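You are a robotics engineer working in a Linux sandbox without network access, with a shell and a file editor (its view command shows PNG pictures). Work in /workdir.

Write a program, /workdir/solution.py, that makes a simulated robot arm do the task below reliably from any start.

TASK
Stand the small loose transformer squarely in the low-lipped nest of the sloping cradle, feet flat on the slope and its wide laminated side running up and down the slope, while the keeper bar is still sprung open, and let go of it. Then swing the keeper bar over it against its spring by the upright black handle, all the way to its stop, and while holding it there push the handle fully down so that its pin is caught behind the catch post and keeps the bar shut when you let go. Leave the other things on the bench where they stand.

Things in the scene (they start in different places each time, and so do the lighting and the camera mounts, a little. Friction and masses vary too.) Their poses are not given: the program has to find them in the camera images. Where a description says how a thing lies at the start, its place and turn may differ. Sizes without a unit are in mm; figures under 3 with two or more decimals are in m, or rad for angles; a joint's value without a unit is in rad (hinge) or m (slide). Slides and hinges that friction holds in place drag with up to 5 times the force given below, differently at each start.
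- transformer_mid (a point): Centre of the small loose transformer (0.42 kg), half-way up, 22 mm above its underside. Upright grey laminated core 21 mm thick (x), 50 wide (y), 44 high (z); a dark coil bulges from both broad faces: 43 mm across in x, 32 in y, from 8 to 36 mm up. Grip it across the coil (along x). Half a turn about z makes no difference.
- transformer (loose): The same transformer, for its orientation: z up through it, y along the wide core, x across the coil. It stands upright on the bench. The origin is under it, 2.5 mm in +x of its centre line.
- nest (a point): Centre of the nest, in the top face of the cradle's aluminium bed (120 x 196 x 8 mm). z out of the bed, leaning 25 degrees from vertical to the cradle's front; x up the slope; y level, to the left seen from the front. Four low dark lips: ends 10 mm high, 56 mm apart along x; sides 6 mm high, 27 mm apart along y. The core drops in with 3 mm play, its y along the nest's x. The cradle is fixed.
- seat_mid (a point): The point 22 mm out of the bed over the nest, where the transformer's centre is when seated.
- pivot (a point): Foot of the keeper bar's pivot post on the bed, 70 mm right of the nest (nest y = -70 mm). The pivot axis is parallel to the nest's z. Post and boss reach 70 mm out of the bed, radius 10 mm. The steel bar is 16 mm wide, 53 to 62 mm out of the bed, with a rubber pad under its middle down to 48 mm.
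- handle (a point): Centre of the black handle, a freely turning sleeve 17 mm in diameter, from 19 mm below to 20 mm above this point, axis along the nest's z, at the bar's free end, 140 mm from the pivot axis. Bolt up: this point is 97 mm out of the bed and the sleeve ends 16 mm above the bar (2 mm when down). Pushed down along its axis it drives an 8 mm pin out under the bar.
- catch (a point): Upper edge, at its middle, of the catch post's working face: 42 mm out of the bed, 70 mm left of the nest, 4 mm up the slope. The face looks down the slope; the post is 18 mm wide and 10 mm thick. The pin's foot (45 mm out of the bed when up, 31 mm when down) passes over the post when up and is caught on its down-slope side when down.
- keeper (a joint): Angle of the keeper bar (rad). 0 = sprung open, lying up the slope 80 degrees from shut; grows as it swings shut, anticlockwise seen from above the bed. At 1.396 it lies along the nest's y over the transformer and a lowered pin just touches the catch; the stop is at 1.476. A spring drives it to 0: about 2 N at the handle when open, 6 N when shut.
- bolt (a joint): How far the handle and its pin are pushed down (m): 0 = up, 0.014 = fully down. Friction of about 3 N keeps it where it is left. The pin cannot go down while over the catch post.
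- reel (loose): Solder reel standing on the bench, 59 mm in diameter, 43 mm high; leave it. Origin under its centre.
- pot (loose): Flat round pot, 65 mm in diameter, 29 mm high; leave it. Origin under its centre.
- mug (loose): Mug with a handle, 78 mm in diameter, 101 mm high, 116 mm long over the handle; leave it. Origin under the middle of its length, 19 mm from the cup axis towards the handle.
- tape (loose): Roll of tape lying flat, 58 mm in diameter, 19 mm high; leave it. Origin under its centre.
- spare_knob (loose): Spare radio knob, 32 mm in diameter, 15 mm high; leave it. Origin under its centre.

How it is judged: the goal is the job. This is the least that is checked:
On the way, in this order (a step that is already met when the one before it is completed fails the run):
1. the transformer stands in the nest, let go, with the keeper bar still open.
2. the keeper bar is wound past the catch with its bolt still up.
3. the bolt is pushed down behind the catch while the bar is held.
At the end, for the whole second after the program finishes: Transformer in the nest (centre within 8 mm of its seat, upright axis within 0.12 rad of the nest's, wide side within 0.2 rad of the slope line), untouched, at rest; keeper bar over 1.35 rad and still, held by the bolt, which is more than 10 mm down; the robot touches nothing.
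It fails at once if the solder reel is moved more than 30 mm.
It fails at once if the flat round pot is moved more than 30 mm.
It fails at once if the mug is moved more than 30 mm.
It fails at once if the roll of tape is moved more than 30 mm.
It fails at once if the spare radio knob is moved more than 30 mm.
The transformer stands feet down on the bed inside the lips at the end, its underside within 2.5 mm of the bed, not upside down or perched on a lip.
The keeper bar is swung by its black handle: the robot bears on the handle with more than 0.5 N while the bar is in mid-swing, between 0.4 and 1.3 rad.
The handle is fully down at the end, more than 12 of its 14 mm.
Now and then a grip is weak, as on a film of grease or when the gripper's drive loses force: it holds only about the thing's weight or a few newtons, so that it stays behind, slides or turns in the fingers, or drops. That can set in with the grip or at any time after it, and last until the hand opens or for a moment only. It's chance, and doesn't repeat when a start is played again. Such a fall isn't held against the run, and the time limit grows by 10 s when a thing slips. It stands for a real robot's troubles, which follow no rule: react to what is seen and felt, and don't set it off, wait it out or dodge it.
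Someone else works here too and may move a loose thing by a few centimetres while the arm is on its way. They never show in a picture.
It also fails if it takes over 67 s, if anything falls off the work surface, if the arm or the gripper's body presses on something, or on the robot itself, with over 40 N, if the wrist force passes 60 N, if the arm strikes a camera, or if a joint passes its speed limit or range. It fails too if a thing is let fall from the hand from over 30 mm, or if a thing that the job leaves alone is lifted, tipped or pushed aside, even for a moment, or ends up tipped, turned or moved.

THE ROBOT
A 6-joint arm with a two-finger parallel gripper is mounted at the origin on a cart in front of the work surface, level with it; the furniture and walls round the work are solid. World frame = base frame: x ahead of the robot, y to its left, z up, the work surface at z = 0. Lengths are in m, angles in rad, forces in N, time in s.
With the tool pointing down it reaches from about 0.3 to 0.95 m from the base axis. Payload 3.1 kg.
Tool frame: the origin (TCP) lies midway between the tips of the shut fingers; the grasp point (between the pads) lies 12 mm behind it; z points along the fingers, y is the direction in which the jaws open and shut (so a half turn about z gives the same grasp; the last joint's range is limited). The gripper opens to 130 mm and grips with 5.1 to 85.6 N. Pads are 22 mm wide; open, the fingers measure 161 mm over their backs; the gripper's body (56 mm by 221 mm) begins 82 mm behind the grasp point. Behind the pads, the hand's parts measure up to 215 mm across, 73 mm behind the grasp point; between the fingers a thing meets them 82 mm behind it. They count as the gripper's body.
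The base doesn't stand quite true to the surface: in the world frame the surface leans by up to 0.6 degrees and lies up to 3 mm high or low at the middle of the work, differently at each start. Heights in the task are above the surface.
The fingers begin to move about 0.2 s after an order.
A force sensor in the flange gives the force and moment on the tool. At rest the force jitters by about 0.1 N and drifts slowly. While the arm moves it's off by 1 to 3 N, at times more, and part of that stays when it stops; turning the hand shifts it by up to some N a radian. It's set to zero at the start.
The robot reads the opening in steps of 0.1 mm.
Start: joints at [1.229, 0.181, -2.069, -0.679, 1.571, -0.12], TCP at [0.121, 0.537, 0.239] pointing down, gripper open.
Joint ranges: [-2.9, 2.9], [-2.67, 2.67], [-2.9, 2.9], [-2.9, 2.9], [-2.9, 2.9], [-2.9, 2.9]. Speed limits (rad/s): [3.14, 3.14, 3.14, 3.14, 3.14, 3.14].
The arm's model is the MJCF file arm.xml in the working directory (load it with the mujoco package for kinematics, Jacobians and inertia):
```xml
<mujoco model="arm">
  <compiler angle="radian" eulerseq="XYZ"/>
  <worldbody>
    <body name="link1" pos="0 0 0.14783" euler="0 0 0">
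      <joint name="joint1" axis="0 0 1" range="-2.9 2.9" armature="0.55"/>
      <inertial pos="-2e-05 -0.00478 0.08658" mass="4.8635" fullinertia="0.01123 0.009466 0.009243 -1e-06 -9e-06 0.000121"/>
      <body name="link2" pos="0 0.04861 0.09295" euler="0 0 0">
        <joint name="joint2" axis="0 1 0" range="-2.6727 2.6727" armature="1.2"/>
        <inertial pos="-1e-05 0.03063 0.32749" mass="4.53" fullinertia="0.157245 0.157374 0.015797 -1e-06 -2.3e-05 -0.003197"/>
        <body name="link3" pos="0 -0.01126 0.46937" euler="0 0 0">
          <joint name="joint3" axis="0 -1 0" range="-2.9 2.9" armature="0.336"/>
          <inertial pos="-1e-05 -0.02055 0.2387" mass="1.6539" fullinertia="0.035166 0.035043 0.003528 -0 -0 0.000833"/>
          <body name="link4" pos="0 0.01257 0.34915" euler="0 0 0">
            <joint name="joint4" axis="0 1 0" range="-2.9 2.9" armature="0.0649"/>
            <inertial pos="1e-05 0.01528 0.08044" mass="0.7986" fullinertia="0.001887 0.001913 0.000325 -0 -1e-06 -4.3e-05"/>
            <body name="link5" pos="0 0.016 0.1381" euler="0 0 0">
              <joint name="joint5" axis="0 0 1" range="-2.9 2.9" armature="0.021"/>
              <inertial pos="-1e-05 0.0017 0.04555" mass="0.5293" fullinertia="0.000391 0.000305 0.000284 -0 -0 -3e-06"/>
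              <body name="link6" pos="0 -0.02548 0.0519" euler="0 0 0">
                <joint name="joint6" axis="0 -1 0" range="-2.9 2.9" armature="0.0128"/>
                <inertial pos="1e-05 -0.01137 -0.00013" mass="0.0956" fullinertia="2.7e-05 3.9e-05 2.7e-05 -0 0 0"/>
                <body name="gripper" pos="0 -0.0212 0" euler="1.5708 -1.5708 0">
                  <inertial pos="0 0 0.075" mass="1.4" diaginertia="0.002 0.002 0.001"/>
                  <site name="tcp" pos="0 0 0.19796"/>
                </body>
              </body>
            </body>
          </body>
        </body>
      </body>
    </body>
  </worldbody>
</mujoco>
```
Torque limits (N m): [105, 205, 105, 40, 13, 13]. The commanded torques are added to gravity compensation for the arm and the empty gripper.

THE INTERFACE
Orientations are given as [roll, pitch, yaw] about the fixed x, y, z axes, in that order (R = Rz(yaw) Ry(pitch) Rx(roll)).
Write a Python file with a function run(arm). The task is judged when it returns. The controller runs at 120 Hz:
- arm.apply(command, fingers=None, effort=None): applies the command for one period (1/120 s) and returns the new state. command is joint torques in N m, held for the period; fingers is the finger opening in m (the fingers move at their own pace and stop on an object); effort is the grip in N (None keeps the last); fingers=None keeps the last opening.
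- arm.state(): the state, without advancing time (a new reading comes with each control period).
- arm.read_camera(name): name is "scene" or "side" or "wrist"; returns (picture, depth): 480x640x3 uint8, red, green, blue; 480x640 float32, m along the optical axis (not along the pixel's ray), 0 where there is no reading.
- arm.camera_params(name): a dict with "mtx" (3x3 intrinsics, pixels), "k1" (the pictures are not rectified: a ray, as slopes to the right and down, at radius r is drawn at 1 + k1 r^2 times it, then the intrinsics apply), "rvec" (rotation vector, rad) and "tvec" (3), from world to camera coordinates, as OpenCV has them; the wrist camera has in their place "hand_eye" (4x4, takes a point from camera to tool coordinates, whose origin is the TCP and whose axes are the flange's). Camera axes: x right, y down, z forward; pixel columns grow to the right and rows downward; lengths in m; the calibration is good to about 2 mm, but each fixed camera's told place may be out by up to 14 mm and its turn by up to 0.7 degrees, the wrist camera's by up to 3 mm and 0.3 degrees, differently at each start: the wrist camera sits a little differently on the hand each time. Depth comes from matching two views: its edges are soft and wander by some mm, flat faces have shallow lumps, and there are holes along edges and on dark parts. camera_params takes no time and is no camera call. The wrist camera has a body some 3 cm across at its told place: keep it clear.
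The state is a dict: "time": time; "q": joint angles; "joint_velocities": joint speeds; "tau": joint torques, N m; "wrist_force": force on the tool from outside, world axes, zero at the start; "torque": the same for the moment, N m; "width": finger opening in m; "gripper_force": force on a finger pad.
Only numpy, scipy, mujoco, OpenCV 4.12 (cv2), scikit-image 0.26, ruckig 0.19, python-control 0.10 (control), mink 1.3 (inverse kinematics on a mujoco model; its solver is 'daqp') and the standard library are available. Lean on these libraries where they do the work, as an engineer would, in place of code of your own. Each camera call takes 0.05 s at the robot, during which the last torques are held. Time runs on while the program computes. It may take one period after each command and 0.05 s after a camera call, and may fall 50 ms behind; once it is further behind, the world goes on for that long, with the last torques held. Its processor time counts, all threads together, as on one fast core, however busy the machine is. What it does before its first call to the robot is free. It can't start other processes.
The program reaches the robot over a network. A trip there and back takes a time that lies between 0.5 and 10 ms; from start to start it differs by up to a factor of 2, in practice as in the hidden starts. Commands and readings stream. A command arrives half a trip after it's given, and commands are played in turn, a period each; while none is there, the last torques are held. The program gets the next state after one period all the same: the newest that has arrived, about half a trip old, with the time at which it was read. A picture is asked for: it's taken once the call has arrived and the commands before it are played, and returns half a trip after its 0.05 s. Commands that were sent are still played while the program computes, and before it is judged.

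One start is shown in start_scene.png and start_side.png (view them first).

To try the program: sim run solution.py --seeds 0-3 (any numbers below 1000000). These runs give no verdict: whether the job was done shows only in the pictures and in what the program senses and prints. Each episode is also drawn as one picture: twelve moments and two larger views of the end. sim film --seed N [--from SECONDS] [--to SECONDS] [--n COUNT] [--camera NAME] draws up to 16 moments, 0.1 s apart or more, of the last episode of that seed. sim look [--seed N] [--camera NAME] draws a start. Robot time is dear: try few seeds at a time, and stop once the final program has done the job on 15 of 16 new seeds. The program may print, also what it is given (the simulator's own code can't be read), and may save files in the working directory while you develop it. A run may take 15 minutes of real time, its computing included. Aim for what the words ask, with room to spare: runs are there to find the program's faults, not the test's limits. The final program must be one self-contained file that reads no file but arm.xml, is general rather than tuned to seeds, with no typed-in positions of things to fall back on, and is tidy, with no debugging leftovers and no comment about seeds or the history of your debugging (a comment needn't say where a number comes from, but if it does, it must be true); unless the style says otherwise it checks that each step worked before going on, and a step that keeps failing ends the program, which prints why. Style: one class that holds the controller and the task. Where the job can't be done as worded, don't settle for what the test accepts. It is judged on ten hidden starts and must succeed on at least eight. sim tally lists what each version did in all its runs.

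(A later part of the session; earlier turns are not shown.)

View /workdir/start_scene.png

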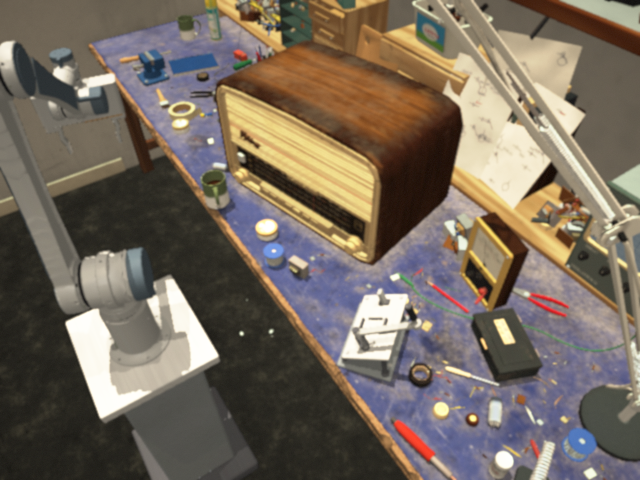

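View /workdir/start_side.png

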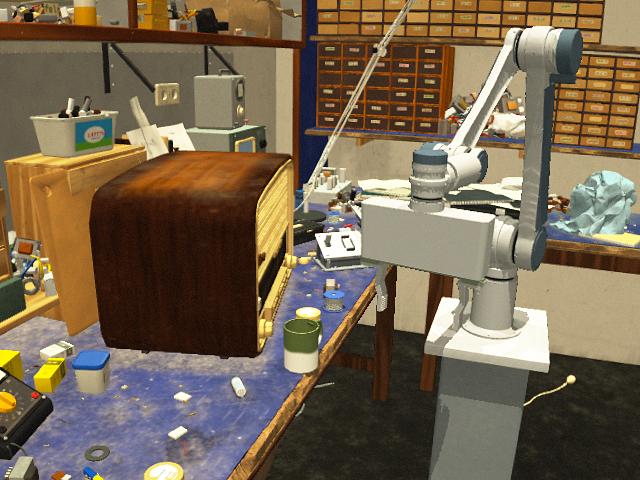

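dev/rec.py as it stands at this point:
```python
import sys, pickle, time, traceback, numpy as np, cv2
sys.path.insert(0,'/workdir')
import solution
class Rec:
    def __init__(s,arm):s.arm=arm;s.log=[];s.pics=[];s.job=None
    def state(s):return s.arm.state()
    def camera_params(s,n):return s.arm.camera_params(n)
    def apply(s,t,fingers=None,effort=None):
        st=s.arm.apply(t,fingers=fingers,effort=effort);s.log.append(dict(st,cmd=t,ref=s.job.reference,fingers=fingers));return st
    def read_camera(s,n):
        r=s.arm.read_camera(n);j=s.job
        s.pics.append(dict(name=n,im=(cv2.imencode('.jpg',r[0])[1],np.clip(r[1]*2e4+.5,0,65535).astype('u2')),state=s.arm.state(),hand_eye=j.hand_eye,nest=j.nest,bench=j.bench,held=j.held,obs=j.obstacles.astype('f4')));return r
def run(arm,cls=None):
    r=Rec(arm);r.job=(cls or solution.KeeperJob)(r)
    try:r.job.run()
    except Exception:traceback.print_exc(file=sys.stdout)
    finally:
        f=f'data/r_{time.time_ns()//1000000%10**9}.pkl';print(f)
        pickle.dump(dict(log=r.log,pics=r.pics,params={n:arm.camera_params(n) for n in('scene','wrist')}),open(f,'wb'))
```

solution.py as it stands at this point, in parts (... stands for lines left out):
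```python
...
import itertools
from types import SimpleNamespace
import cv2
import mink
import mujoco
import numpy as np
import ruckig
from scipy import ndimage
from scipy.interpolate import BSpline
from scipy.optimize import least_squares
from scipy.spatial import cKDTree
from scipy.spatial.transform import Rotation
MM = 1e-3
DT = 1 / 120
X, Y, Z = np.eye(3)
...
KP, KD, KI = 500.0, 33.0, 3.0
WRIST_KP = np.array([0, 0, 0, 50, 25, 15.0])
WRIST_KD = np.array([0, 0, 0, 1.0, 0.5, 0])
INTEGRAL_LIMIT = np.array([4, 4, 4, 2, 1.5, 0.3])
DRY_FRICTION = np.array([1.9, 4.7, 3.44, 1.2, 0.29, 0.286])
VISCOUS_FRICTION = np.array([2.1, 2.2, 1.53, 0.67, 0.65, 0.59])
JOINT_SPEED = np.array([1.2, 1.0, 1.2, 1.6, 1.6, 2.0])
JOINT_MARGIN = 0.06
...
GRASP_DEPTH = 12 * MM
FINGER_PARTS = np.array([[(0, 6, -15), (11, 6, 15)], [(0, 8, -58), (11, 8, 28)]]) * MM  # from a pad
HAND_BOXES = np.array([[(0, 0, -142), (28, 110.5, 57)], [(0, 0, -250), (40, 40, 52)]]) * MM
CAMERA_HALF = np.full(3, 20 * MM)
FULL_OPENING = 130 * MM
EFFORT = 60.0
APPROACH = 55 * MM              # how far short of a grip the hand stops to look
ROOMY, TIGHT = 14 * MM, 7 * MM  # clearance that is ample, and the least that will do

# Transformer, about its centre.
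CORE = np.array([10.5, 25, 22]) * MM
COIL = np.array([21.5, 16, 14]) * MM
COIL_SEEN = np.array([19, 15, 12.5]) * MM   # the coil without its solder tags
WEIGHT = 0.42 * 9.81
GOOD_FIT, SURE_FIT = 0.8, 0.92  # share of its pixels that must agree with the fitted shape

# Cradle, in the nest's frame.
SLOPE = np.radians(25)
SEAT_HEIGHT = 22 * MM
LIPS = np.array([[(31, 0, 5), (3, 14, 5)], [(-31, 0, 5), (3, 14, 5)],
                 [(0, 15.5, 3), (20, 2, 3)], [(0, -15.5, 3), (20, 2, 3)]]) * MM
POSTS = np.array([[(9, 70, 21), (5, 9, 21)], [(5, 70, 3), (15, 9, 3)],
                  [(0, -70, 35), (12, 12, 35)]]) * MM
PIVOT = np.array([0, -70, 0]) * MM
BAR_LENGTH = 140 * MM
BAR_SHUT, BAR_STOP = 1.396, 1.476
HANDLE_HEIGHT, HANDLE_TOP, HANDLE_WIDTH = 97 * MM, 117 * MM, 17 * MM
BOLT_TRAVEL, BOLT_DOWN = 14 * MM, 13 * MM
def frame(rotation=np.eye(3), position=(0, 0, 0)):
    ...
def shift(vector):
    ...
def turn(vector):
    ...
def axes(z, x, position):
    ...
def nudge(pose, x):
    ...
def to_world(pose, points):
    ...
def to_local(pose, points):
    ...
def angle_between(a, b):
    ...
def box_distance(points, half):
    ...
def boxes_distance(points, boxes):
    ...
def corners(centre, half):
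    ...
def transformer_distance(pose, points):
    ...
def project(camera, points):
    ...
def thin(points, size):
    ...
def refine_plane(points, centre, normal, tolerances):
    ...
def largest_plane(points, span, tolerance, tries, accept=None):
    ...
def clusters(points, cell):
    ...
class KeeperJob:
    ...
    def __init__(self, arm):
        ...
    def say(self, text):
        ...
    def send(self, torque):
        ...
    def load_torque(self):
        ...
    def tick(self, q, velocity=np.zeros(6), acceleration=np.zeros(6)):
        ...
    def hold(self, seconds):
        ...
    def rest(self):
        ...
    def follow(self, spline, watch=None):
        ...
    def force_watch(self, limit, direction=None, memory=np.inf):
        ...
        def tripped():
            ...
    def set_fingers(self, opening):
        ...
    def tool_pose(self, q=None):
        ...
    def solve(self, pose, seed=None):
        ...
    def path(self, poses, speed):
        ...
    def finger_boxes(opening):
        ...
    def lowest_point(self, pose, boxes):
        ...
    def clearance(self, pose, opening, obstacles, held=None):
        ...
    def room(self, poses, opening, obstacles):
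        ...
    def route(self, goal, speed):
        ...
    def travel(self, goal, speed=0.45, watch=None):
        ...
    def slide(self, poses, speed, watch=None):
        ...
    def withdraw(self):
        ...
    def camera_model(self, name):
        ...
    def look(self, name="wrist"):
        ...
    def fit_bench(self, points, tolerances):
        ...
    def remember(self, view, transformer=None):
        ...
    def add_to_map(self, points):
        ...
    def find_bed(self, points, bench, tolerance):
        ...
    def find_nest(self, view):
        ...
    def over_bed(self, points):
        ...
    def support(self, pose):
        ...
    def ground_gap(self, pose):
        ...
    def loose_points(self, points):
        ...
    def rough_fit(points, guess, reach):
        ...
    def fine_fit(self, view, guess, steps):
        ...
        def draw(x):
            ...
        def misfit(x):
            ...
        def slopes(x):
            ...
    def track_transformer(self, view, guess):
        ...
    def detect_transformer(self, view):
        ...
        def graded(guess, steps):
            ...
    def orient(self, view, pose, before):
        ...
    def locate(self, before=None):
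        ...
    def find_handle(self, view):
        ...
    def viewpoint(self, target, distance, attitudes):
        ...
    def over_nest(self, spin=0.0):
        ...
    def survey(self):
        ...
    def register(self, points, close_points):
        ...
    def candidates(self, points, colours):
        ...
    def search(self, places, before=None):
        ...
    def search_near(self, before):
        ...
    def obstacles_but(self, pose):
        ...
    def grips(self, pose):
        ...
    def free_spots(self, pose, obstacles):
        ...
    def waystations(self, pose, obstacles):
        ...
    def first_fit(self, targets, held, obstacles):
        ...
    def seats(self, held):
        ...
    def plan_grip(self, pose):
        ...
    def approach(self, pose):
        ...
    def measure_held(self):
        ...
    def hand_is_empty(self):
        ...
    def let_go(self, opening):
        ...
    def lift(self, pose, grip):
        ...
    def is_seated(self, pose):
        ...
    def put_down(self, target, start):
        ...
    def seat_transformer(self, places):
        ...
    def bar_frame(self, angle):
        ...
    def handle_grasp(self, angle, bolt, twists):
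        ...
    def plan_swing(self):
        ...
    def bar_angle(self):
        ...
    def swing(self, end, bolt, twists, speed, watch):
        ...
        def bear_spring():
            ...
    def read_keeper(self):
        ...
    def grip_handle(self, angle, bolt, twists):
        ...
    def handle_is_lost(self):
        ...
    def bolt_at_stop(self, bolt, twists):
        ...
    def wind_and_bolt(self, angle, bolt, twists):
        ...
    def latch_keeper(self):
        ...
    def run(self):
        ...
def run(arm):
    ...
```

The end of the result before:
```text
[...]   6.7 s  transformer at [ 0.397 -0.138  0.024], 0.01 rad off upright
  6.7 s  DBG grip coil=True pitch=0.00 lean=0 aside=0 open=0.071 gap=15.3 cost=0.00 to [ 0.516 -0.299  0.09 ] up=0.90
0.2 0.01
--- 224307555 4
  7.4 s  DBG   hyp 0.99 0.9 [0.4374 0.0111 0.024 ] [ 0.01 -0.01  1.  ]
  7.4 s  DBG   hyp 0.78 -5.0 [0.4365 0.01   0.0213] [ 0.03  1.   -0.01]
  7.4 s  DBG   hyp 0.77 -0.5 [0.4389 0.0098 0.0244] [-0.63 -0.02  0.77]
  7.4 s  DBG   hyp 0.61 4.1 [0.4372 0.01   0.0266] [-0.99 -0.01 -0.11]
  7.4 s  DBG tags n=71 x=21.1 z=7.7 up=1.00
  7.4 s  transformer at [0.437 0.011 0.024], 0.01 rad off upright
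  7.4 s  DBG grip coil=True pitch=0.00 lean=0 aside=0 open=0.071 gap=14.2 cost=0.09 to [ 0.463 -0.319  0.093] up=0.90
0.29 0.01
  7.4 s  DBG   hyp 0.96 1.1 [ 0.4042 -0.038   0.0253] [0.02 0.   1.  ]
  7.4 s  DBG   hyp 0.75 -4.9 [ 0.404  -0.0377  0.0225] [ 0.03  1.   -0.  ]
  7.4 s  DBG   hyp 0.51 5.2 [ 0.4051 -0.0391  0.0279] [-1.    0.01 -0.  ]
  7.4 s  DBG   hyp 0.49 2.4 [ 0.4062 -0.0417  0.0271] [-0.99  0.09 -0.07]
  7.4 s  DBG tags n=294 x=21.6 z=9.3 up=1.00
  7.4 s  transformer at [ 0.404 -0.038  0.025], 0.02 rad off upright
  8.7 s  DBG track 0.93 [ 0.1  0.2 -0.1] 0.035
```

```bash
cd /workdir; sed -i 's/GOOD_FIT, SURE_FIT = 0.8, 0.92  #/GOOD_FIT, SURE_FIT = 0.85, 0.92 #/' solution.py; F='hyp\|DBG swing\|cand\|DBG handle\|drawn\|scene shift'; (sim run dev/rec.py --seeds 10; sim run dev/rec.py --seeds 13-16) | grep -v "$F"
```

```text
seed 10: ran (38.08 s, 2.51 s of it while the program computed)
  peaks (forces smoothed over 0.04 s; joint_speed as a share of its limit): {'wrist_N': 24.98, 'joint_speed': 0.68}
  printed:
      4.6 s  nest at [ 0.4984 -0.3516  0.0699]; camera offset [2.9 2.9 0. ] mm
      6.5 s  DBG tags n=131 x=-21.3 z=6.4 up=1.00
      6.5 s  transformer at [0.455 0.193 0.025], 0.03 rad off upright
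      6.5 s  DBG grip coil=False pitch=0.25 lean=0 aside=0 open=0.078 gap=12.6 cost=3.47 to [0.415 0.213 0.025] up=1.00
      8.5 s  DBG track 0.94 [-1.1  0.4  0.1] 0.036
      8.5 s  DBG grip coil=False pitch=0.25 lean=0 aside=0 open=0.078 gap=12.2 cost=3.38 to [0.416 0.193 0.025] up=1.00
     10.2 s  DBG track 0.93 [-0.2  0.8 -0.2] 0.017
     11.5 s  DBG track 0.97 [-0.1 -0.3 -0.1] 0.006
     11.5 s  DBG slid 0.2 width 49.7 force 60.0
     12.3 s  DBG track 0.97 [ 0.1 -0.1  0. ] 0.014
     12.3 s  DBG slid 0.3 width 49.7 force 60.0
     13.4 s  DBG track 0.98 [-0.  0. -0.] 0.009
     13.4 s  DBG slid 0.2 width 49.7 force 60.0
     16.7 s  DBG track 0.95 [ 0.7  0.2 -0.4] 0.032
     16.7 s  DBG seat [-505.6  127.1  183.5] tilt 0.443 yaw 0.579
     16.7 s  DBG grip coil=True pitch=0.00 lean=0 aside=0 open=0.071 gap=14.9 cost=0.24 to [ 0.495 -0.343  0.09 ] up=0.91
     18.2 s  DBG track 0.97 [ 1.2  0.6 -0.3] 0.020
     18.2 s  DBG grip coil=True pitch=0.00 lean=0 aside=0 open=0.071 gap=14.0 cost=0.00 to [ 0.495 -0.343  0.09 ] up=0.91
     19.5 s  DBG track 0.95 [ 0.4  0.3 -0.1] 0.009
     20.8 s  DBG track 0.99 [-0.3  0.1 -0. ] 0.005
     20.8 s  DBG slid 0.1 width 41.8 force 59.8
     21.6 s  DBG track 0.98 [-0.1  0.1 -0. ] 0.016
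     21.6 s  DBG slid 0.2 width 41.8 force 59.8
     23.8 s  DBG track 0.98 [-0.  -0.2  0. ] 0.012
     23.8 s  DBG slid 0.3 width 41.8 force 59.8
     25.7 s  DBG track 0.99 [ 0.2  0.2 -0.1] 0.018
     25.7 s  DBG slid 0.2 width 41.8 force 59.8
     25.7 s  DBG seat [ 0.9  0.1 22.6] tilt 0.018 yaw 0.003
     27.2 s  DBG track 0.96 [-0.  -0.7 -0.1] 0.020
     27.2 s  DBG seat [ 0.2  0.1 22.5] tilt 0.011 yaw 0.021
     27.2 s  the transformer stands in the nest
     28.2 s  keeper at -0.003 rad, bolt 0.0 mm down
     32.8 s  keeper at 1.483 rad, bolt 0.2 mm down
     34.2 s  keeper at 1.480 rad, bolt 14.1 mm down
     36.6 s  keeper at 1.386 rad, bolt 14.2 mm down
     36.6 s  done
    data/r_224651883.pkl
1 run
seed 13: ran (26.23 s, 1.06 s of it while the program computed)
  peaks (forces smoothed over 0.04 s; joint_speed as a share of its limit): {'wrist_N': 23.31, 'joint_speed': 0.64}; upsets: ['transformer was moved 32 mm at 1.8 s']
  printed:
      4.6 s  nest at [ 0.4861 -0.277   0.0713]; camera offset [ 0.3 -1.5  0. ] mm
      6.0 s  DBG tags n=124 x=21.6 z=5.4 up=1.00
      6.0 s  transformer at [ 0.403 -0.038  0.026], 0.02 rad off upright
      6.0 s  DBG grip coil=True pitch=0.00 lean=0 aside=-0.006 open=0.058 gap=14.1 cost=0.70 to [ 0.482 -0.269  0.091] up=0.91
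      7.4 s  DBG track 0.96 [-1.  -0.2 -0.4] 0.030
      7.4 s  DBG grip coil=True pitch=0.00 lean=0 aside=-0.006 open=0.058 gap=12.8 cost=0.84 to [ 0.482 -0.269  0.091] up=0.91
      8.7 s  DBG track 0.93 [ 0.   0.5 -0.2] 0.007
      9.8 s  DBG track 0.96 [-0.9 -0.   0.2] 0.006
      9.8 s  DBG slid 0.3 width 41.8 force 60.0
     10.6 s  DBG track 0.97 [ 0.1  0.1 -0. ] 0.004
     10.6 s  DBG slid 0.1 width 41.8 force 60.0
     11.9 s  DBG track 0.97 [ 0.  -0.1 -0. ] 0.007
     11.9 s  DBG slid 0.2 width 41.8 force 60.0
     13.8 s  DBG track 0.96 [ 0. -0. -0.] 0.006
     13.8 s  DBG slid 0.1 width 41.8 force 60.0
     13.8 s  DBG seat [ 0.5  0.2 22.7] tilt 0.008 yaw -0.002
     15.3 s  DBG track 0.95 [-0.2 -0.5 -0. ] 0.018
     15.3 s  DBG seat [ 0.   0.3 22.6] tilt 0.018 yaw -0.003
     15.3 s  the transformer stands in the nest
     16.4 s  keeper at 0.001 rad, bolt 0.0 mm down
     20.9 s  keeper at 1.481 rad, bolt -1.0 mm down
     22.4 s  keeper at 1.475 rad, bolt 13.1 mm down
     24.8 s  keeper at 1.394 rad, bolt 13.3 mm down
     24.8 s  done
    data/r_224700596.pkl
seed 14: ran (38.22 s, 2.62 s of it while the program computed)
  peaks (forces smoothed over 0.04 s; joint_speed as a share of its limit): {'wrist_N': 24.82, 'joint_speed': 0.65}
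  printed:
      4.4 s  nest at [ 0.519  -0.3036  0.071 ]; camera offset [2.5 0.7 0. ] mm
      6.4 s  DBG tags n=111 x=-21.1 z=6.2 up=1.00
      6.4 s  transformer at [0.447 0.198 0.022], 0.01 rad off upright
      6.4 s  DBG grip coil=False pitch=0.25 lean=0 aside=0 open=0.078 gap=9.7 cost=4.13 to [0.407 0.198 0.02 ] up=1.00
      8.8 s  DBG track 0.94 [-0.6 -0.1  0.5] 0.030
      8.8 s  DBG grip coil=False pitch=0.25 lean=0 aside=0 open=0.078 gap=12.1 cost=3.41 to [0.408 0.198 0.02 ] up=1.00
     10.6 s  DBG track 0.93 [ 0.1  0.2 -0. ] 0.017
     11.8 s  DBG track 0.96 [-0.3  0.3 -0.2] 0.016
     11.8 s  DBG slid 0.4 width 49.7 force 60.0
     12.6 s  DBG track 0.95 [ 0.1  0.1 -0. ] 0.012
     12.6 s  DBG slid 0.3 width 49.7 force 60.0
     13.7 s  DBG track 0.96 [-0.1 -0.1  0. ] 0.007
     13.7 s  DBG slid 0.2 width 49.7 force 60.0
     17.1 s  DBG track 0.97 [ 0.3  0.4 -0.2] 0.026
     17.1 s  DBG seat [-439.   223.7  153. ] tilt 0.444 yaw 0.360
     17.1 s  DBG grip coil=True pitch=0.00 lean=0 aside=0 open=0.071 gap=15.7 cost=0.24 to [ 0.513 -0.296  0.091] up=0.90
     18.5 s  DBG track 0.97 [ 0.3 -1.  -0.2] 0.009
     18.5 s  DBG grip coil=True pitch=0.00 lean=0 aside=0 open=0.071 gap=15.3 cost=0.00 to [ 0.513 -0.296  0.091] up=0.90
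     19.8 s  DBG track 0.92 [-0.5 -1.  -0.1] 0.009
     21.0 s  DBG track 0.98 [-0.  -0.3 -2.3] 0.019
     21.0 s  DBG slid 2.3 width 41.8 force 60.0
     21.8 s  DBG track 0.98 [ 0.1  0.1 -0. ] 0.007
     21.8 s  DBG slid 0.1 width 41.8 force 60.0
     23.9 s  DBG track 0.98 [-0.   0.1 -0. ] 0.005
     23.9 s  DBG slid 0.1 width 41.8 force 60.0
     25.8 s  DBG track 0.98 [-0.  -0.1  0. ] 0.008
     25.8 s  DBG slid 0.1 width 41.8 force 60.0
     25.8 s  DBG seat [ 0.2  0.2 23.3] tilt 0.008 yaw -0.006
     27.3 s  DBG track 0.96 [ 0.3  0.9 -0.3] 0.016
     27.3 s  DBG seat [-0.6  0.5 23. ] tilt 0.023 yaw -0.007
     27.3 s  the transformer stands in the nest
     28.4 s  keeper at -0.003 rad, bolt 0.0 mm down
     32.9 s  keeper at 1.487 rad, bolt -0.2 mm down
     34.4 s  keeper at 1.486 rad, bolt 13.7 mm down
     36.8 s  keeper at 1.393 rad, bolt 14.0 mm down
     36.8 s  done
    data/r_224716716.pkl
seed 15: ran (4.25 s, 0.35 s of it while the program computed)
  peaks (forces smoothed over 0.04 s; joint_speed as a share of its limit): {'wrist_N': 2.84, 'joint_speed': 0.4}
  printed:
      2.8 s  giving up: no free place from which to look at [ 0.544 -0.299  0.065]
    data/r_224668515.pkl
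seed 16: ran (55.05 s, 4.33 s of it while the program computed)
  peaks (forces smoothed over 0.04 s; joint_speed as a share of its limit): {'wrist_N': 24.13, 'joint_speed': 0.64}; upsets: ['transformer was moved 20 mm at 1.8 s']
  printed:
      4.5 s  nest at [ 0.5277 -0.3104  0.0738]; camera offset [3.1 0.8 0. ] mm
      7.7 s  DBG tags n=126 x=-21.5 z=8.4 up=1.00
      7.7 s  transformer at [ 0.493 -0.03   0.025], 0.02 rad off upright
      7.7 s  DBG grip coil=True pitch=0.00 lean=0.25 aside=0 open=0.071 gap=10.0 cost=1.88 to [ 0.524 -0.302  0.094] up=0.91
      9.4 s  DBG track 0.96 [0.2 0.1 0.8] 0.050
      9.4 s  DBG grip coil=True pitch=0.00 lean=0.25 aside=0 open=0.071 gap=10.0 cost=1.84 to [ 0.524 -0.302  0.094] up=0.91
     10.9 s  DBG track 0.94 [0.1 0.8 0.1] 0.008
     12.1 s  DBG track 0.98 [-2.  -0.3  0.3] 0.029
     12.1 s  DBG slid 0.4 width 44.4 force 57.3
     13.0 s  DBG track 0.99 [ 0.1 -0.1  0. ] 0.005
     13.0 s  DBG slid 0.1 width 44.4 force 57.3
     13.0 s  it sits too crookedly in the hand; putting it back
     13.6 s  DBG track 0.99 [-0.1  0.   0. ] 0.010
     13.6 s  DBG slid 0.1 width 44.4 force 57.3
     17.0 s  DBG track 0.96 [ 1.2 -0.7 -0.6] 0.022
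     17.0 s  DBG seat [-260.4   92.9   69.6] tilt 0.437 yaw 0.044
     17.0 s  DBG grip coil=True pitch=0.00 lean=0.25 aside=0 open=0.071 gap=10.0 cost=1.83 to [ 0.524 -0.302  0.094] up=0.91
     17.8 s  DBG track 0.96 [0.1 0.2 0. ] 0.006
     17.8 s  DBG grip coil=True pitch=0.00 lean=0.25 aside=0 open=0.071 gap=10.0 cost=1.84 to [ 0.524 -0.302  0.094] up=0.91
     19.3 s  DBG track 0.94 [0.1 0.5 0.2] 0.010
     20.5 s  DBG track 0.98 [-1.8  0.   0.2] 0.039
     20.5 s  DBG slid 0.3 width 44.4 force 57.3
     21.4 s  DBG track 0.99 [ 0.  -0.1  0. ] 0.003
     21.4 s  DBG slid 0.1 width 44.4 force 57.3
     21.4 s  it sits too crookedly in the hand; putting it back
     22.0 s  DBG track 0.98 [-0.   0.1 -0. ] 0.005
     22.0 s  DBG slid 0.1 width 44.4 force 57.3
     25.4 s  DBG track 0.94 [ 1.3 -0.7 -0.6] 0.032
     25.4 s  DBG seat [-259.5   92.5   69.2] tilt 0.436 yaw 0.084
     25.4 s  DBG grip coil=True pitch=0.00 lean=0.25 aside=0 open=0.071 gap=10.0 cost=1.83 to [ 0.524 -0.302  0.094] up=0.91
     26.1 s  DBG track 0.96 [ 0.  -0.1  0. ] 0.012
     26.1 s  DBG grip coil=True pitch=0.00 lean=0.25 aside=0 open=0.071 gap=10.0 cost=1.84 to [ 0.524 -0.302  0.094] up=0.91
     27.6 s  DBG track 0.93 [0.2 0.8 0.1] 0.011
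     28.9 s  DBG track 0.98 [-1.9 -0.   0.3] 0.045
     28.9 s  DBG slid 0.2 width 44.3 force 57.4
     29.7 s  DBG track 0.99 [0.1 0.  0. ] 0.003
     29.7 s  DBG slid 0.0 width 44.3 force 57.4
     29.7 s  it sits too crookedly in the hand; putting it back
     30.4 s  DBG track 0.99 [ 0.  -0.1 -0. ] 0.004
     30.4 s  DBG slid 0.1 width 44.3 force 57.4
     33.8 s  DBG track 0.95 [ 1.2 -0.7 -0.5] 0.016
     33.8 s  DBG seat [-258.2   92.3   68.7] tilt 0.438 yaw 0.096
     33.8 s  DBG grip coil=True pitch=0.00 lean=0.25 aside=0 open=0.071 gap=10.0 cost=1.83 to [ 0.524 -0.302  0.094] up=0.91
     34.5 s  DBG track 0.95 [ 0.2 -0.1 -0.1] 0.005
     34.5 s  DBG grip coil=True pitch=0.00 lean=0.25 aside=0 open=0.071 gap=10.0 cost=1.84 to [ 0.524 -0.302  0.094] up=0.91
     36.0 s  DBG track 0.94 [0.  0.8 0.1] 0.006
     37.3 s  DBG track 0.97 [-1.5 -0.5  2.5] 0.257
     37.3 s  DBG slid 2.2 width 41.8 force 57.1
     38.1 s  DBG track 0.99 [0.2 0.  0.1] 0.014
     38.1 s  DBG slid 0.2 width 41.8 force 57.1
     39.6 s  DBG track 0.99 [-0.1  0.  -0.1] 0.006
     39.6 s  DBG slid 0.1 width 41.8 force 57.1
     41.5 s  DBG track 0.98 [ 0.  -0.9  0.4] 0.007
     41.5 s  DBG slid 1.1 width 41.8 force 57.1
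     41.5 s  DBG seat [ 0.2  0.1 23.7] tilt 0.001 yaw -0.004
     43.0 s  DBG track 0.95 [ 0.8 -0.8 -0.3] 0.030
     43.0 s  DBG seat [-0.6 -0.7 23.4] tilt 0.024 yaw 0.012
     43.0 s  the transformer stands in the nest
     45.1 s  keeper at -0.010 rad, bolt 0.0 mm down
     49.6 s  keeper at 1.488 rad, bolt -0.3 mm down
     51.1 s  keeper at 1.485 rad, bolt 13.8 mm down
     53.6 s  keeper at 1.394 rad, bolt 14.3 mm down
     53.6 s  done
    data/r_224761179.pkl
4 run
```

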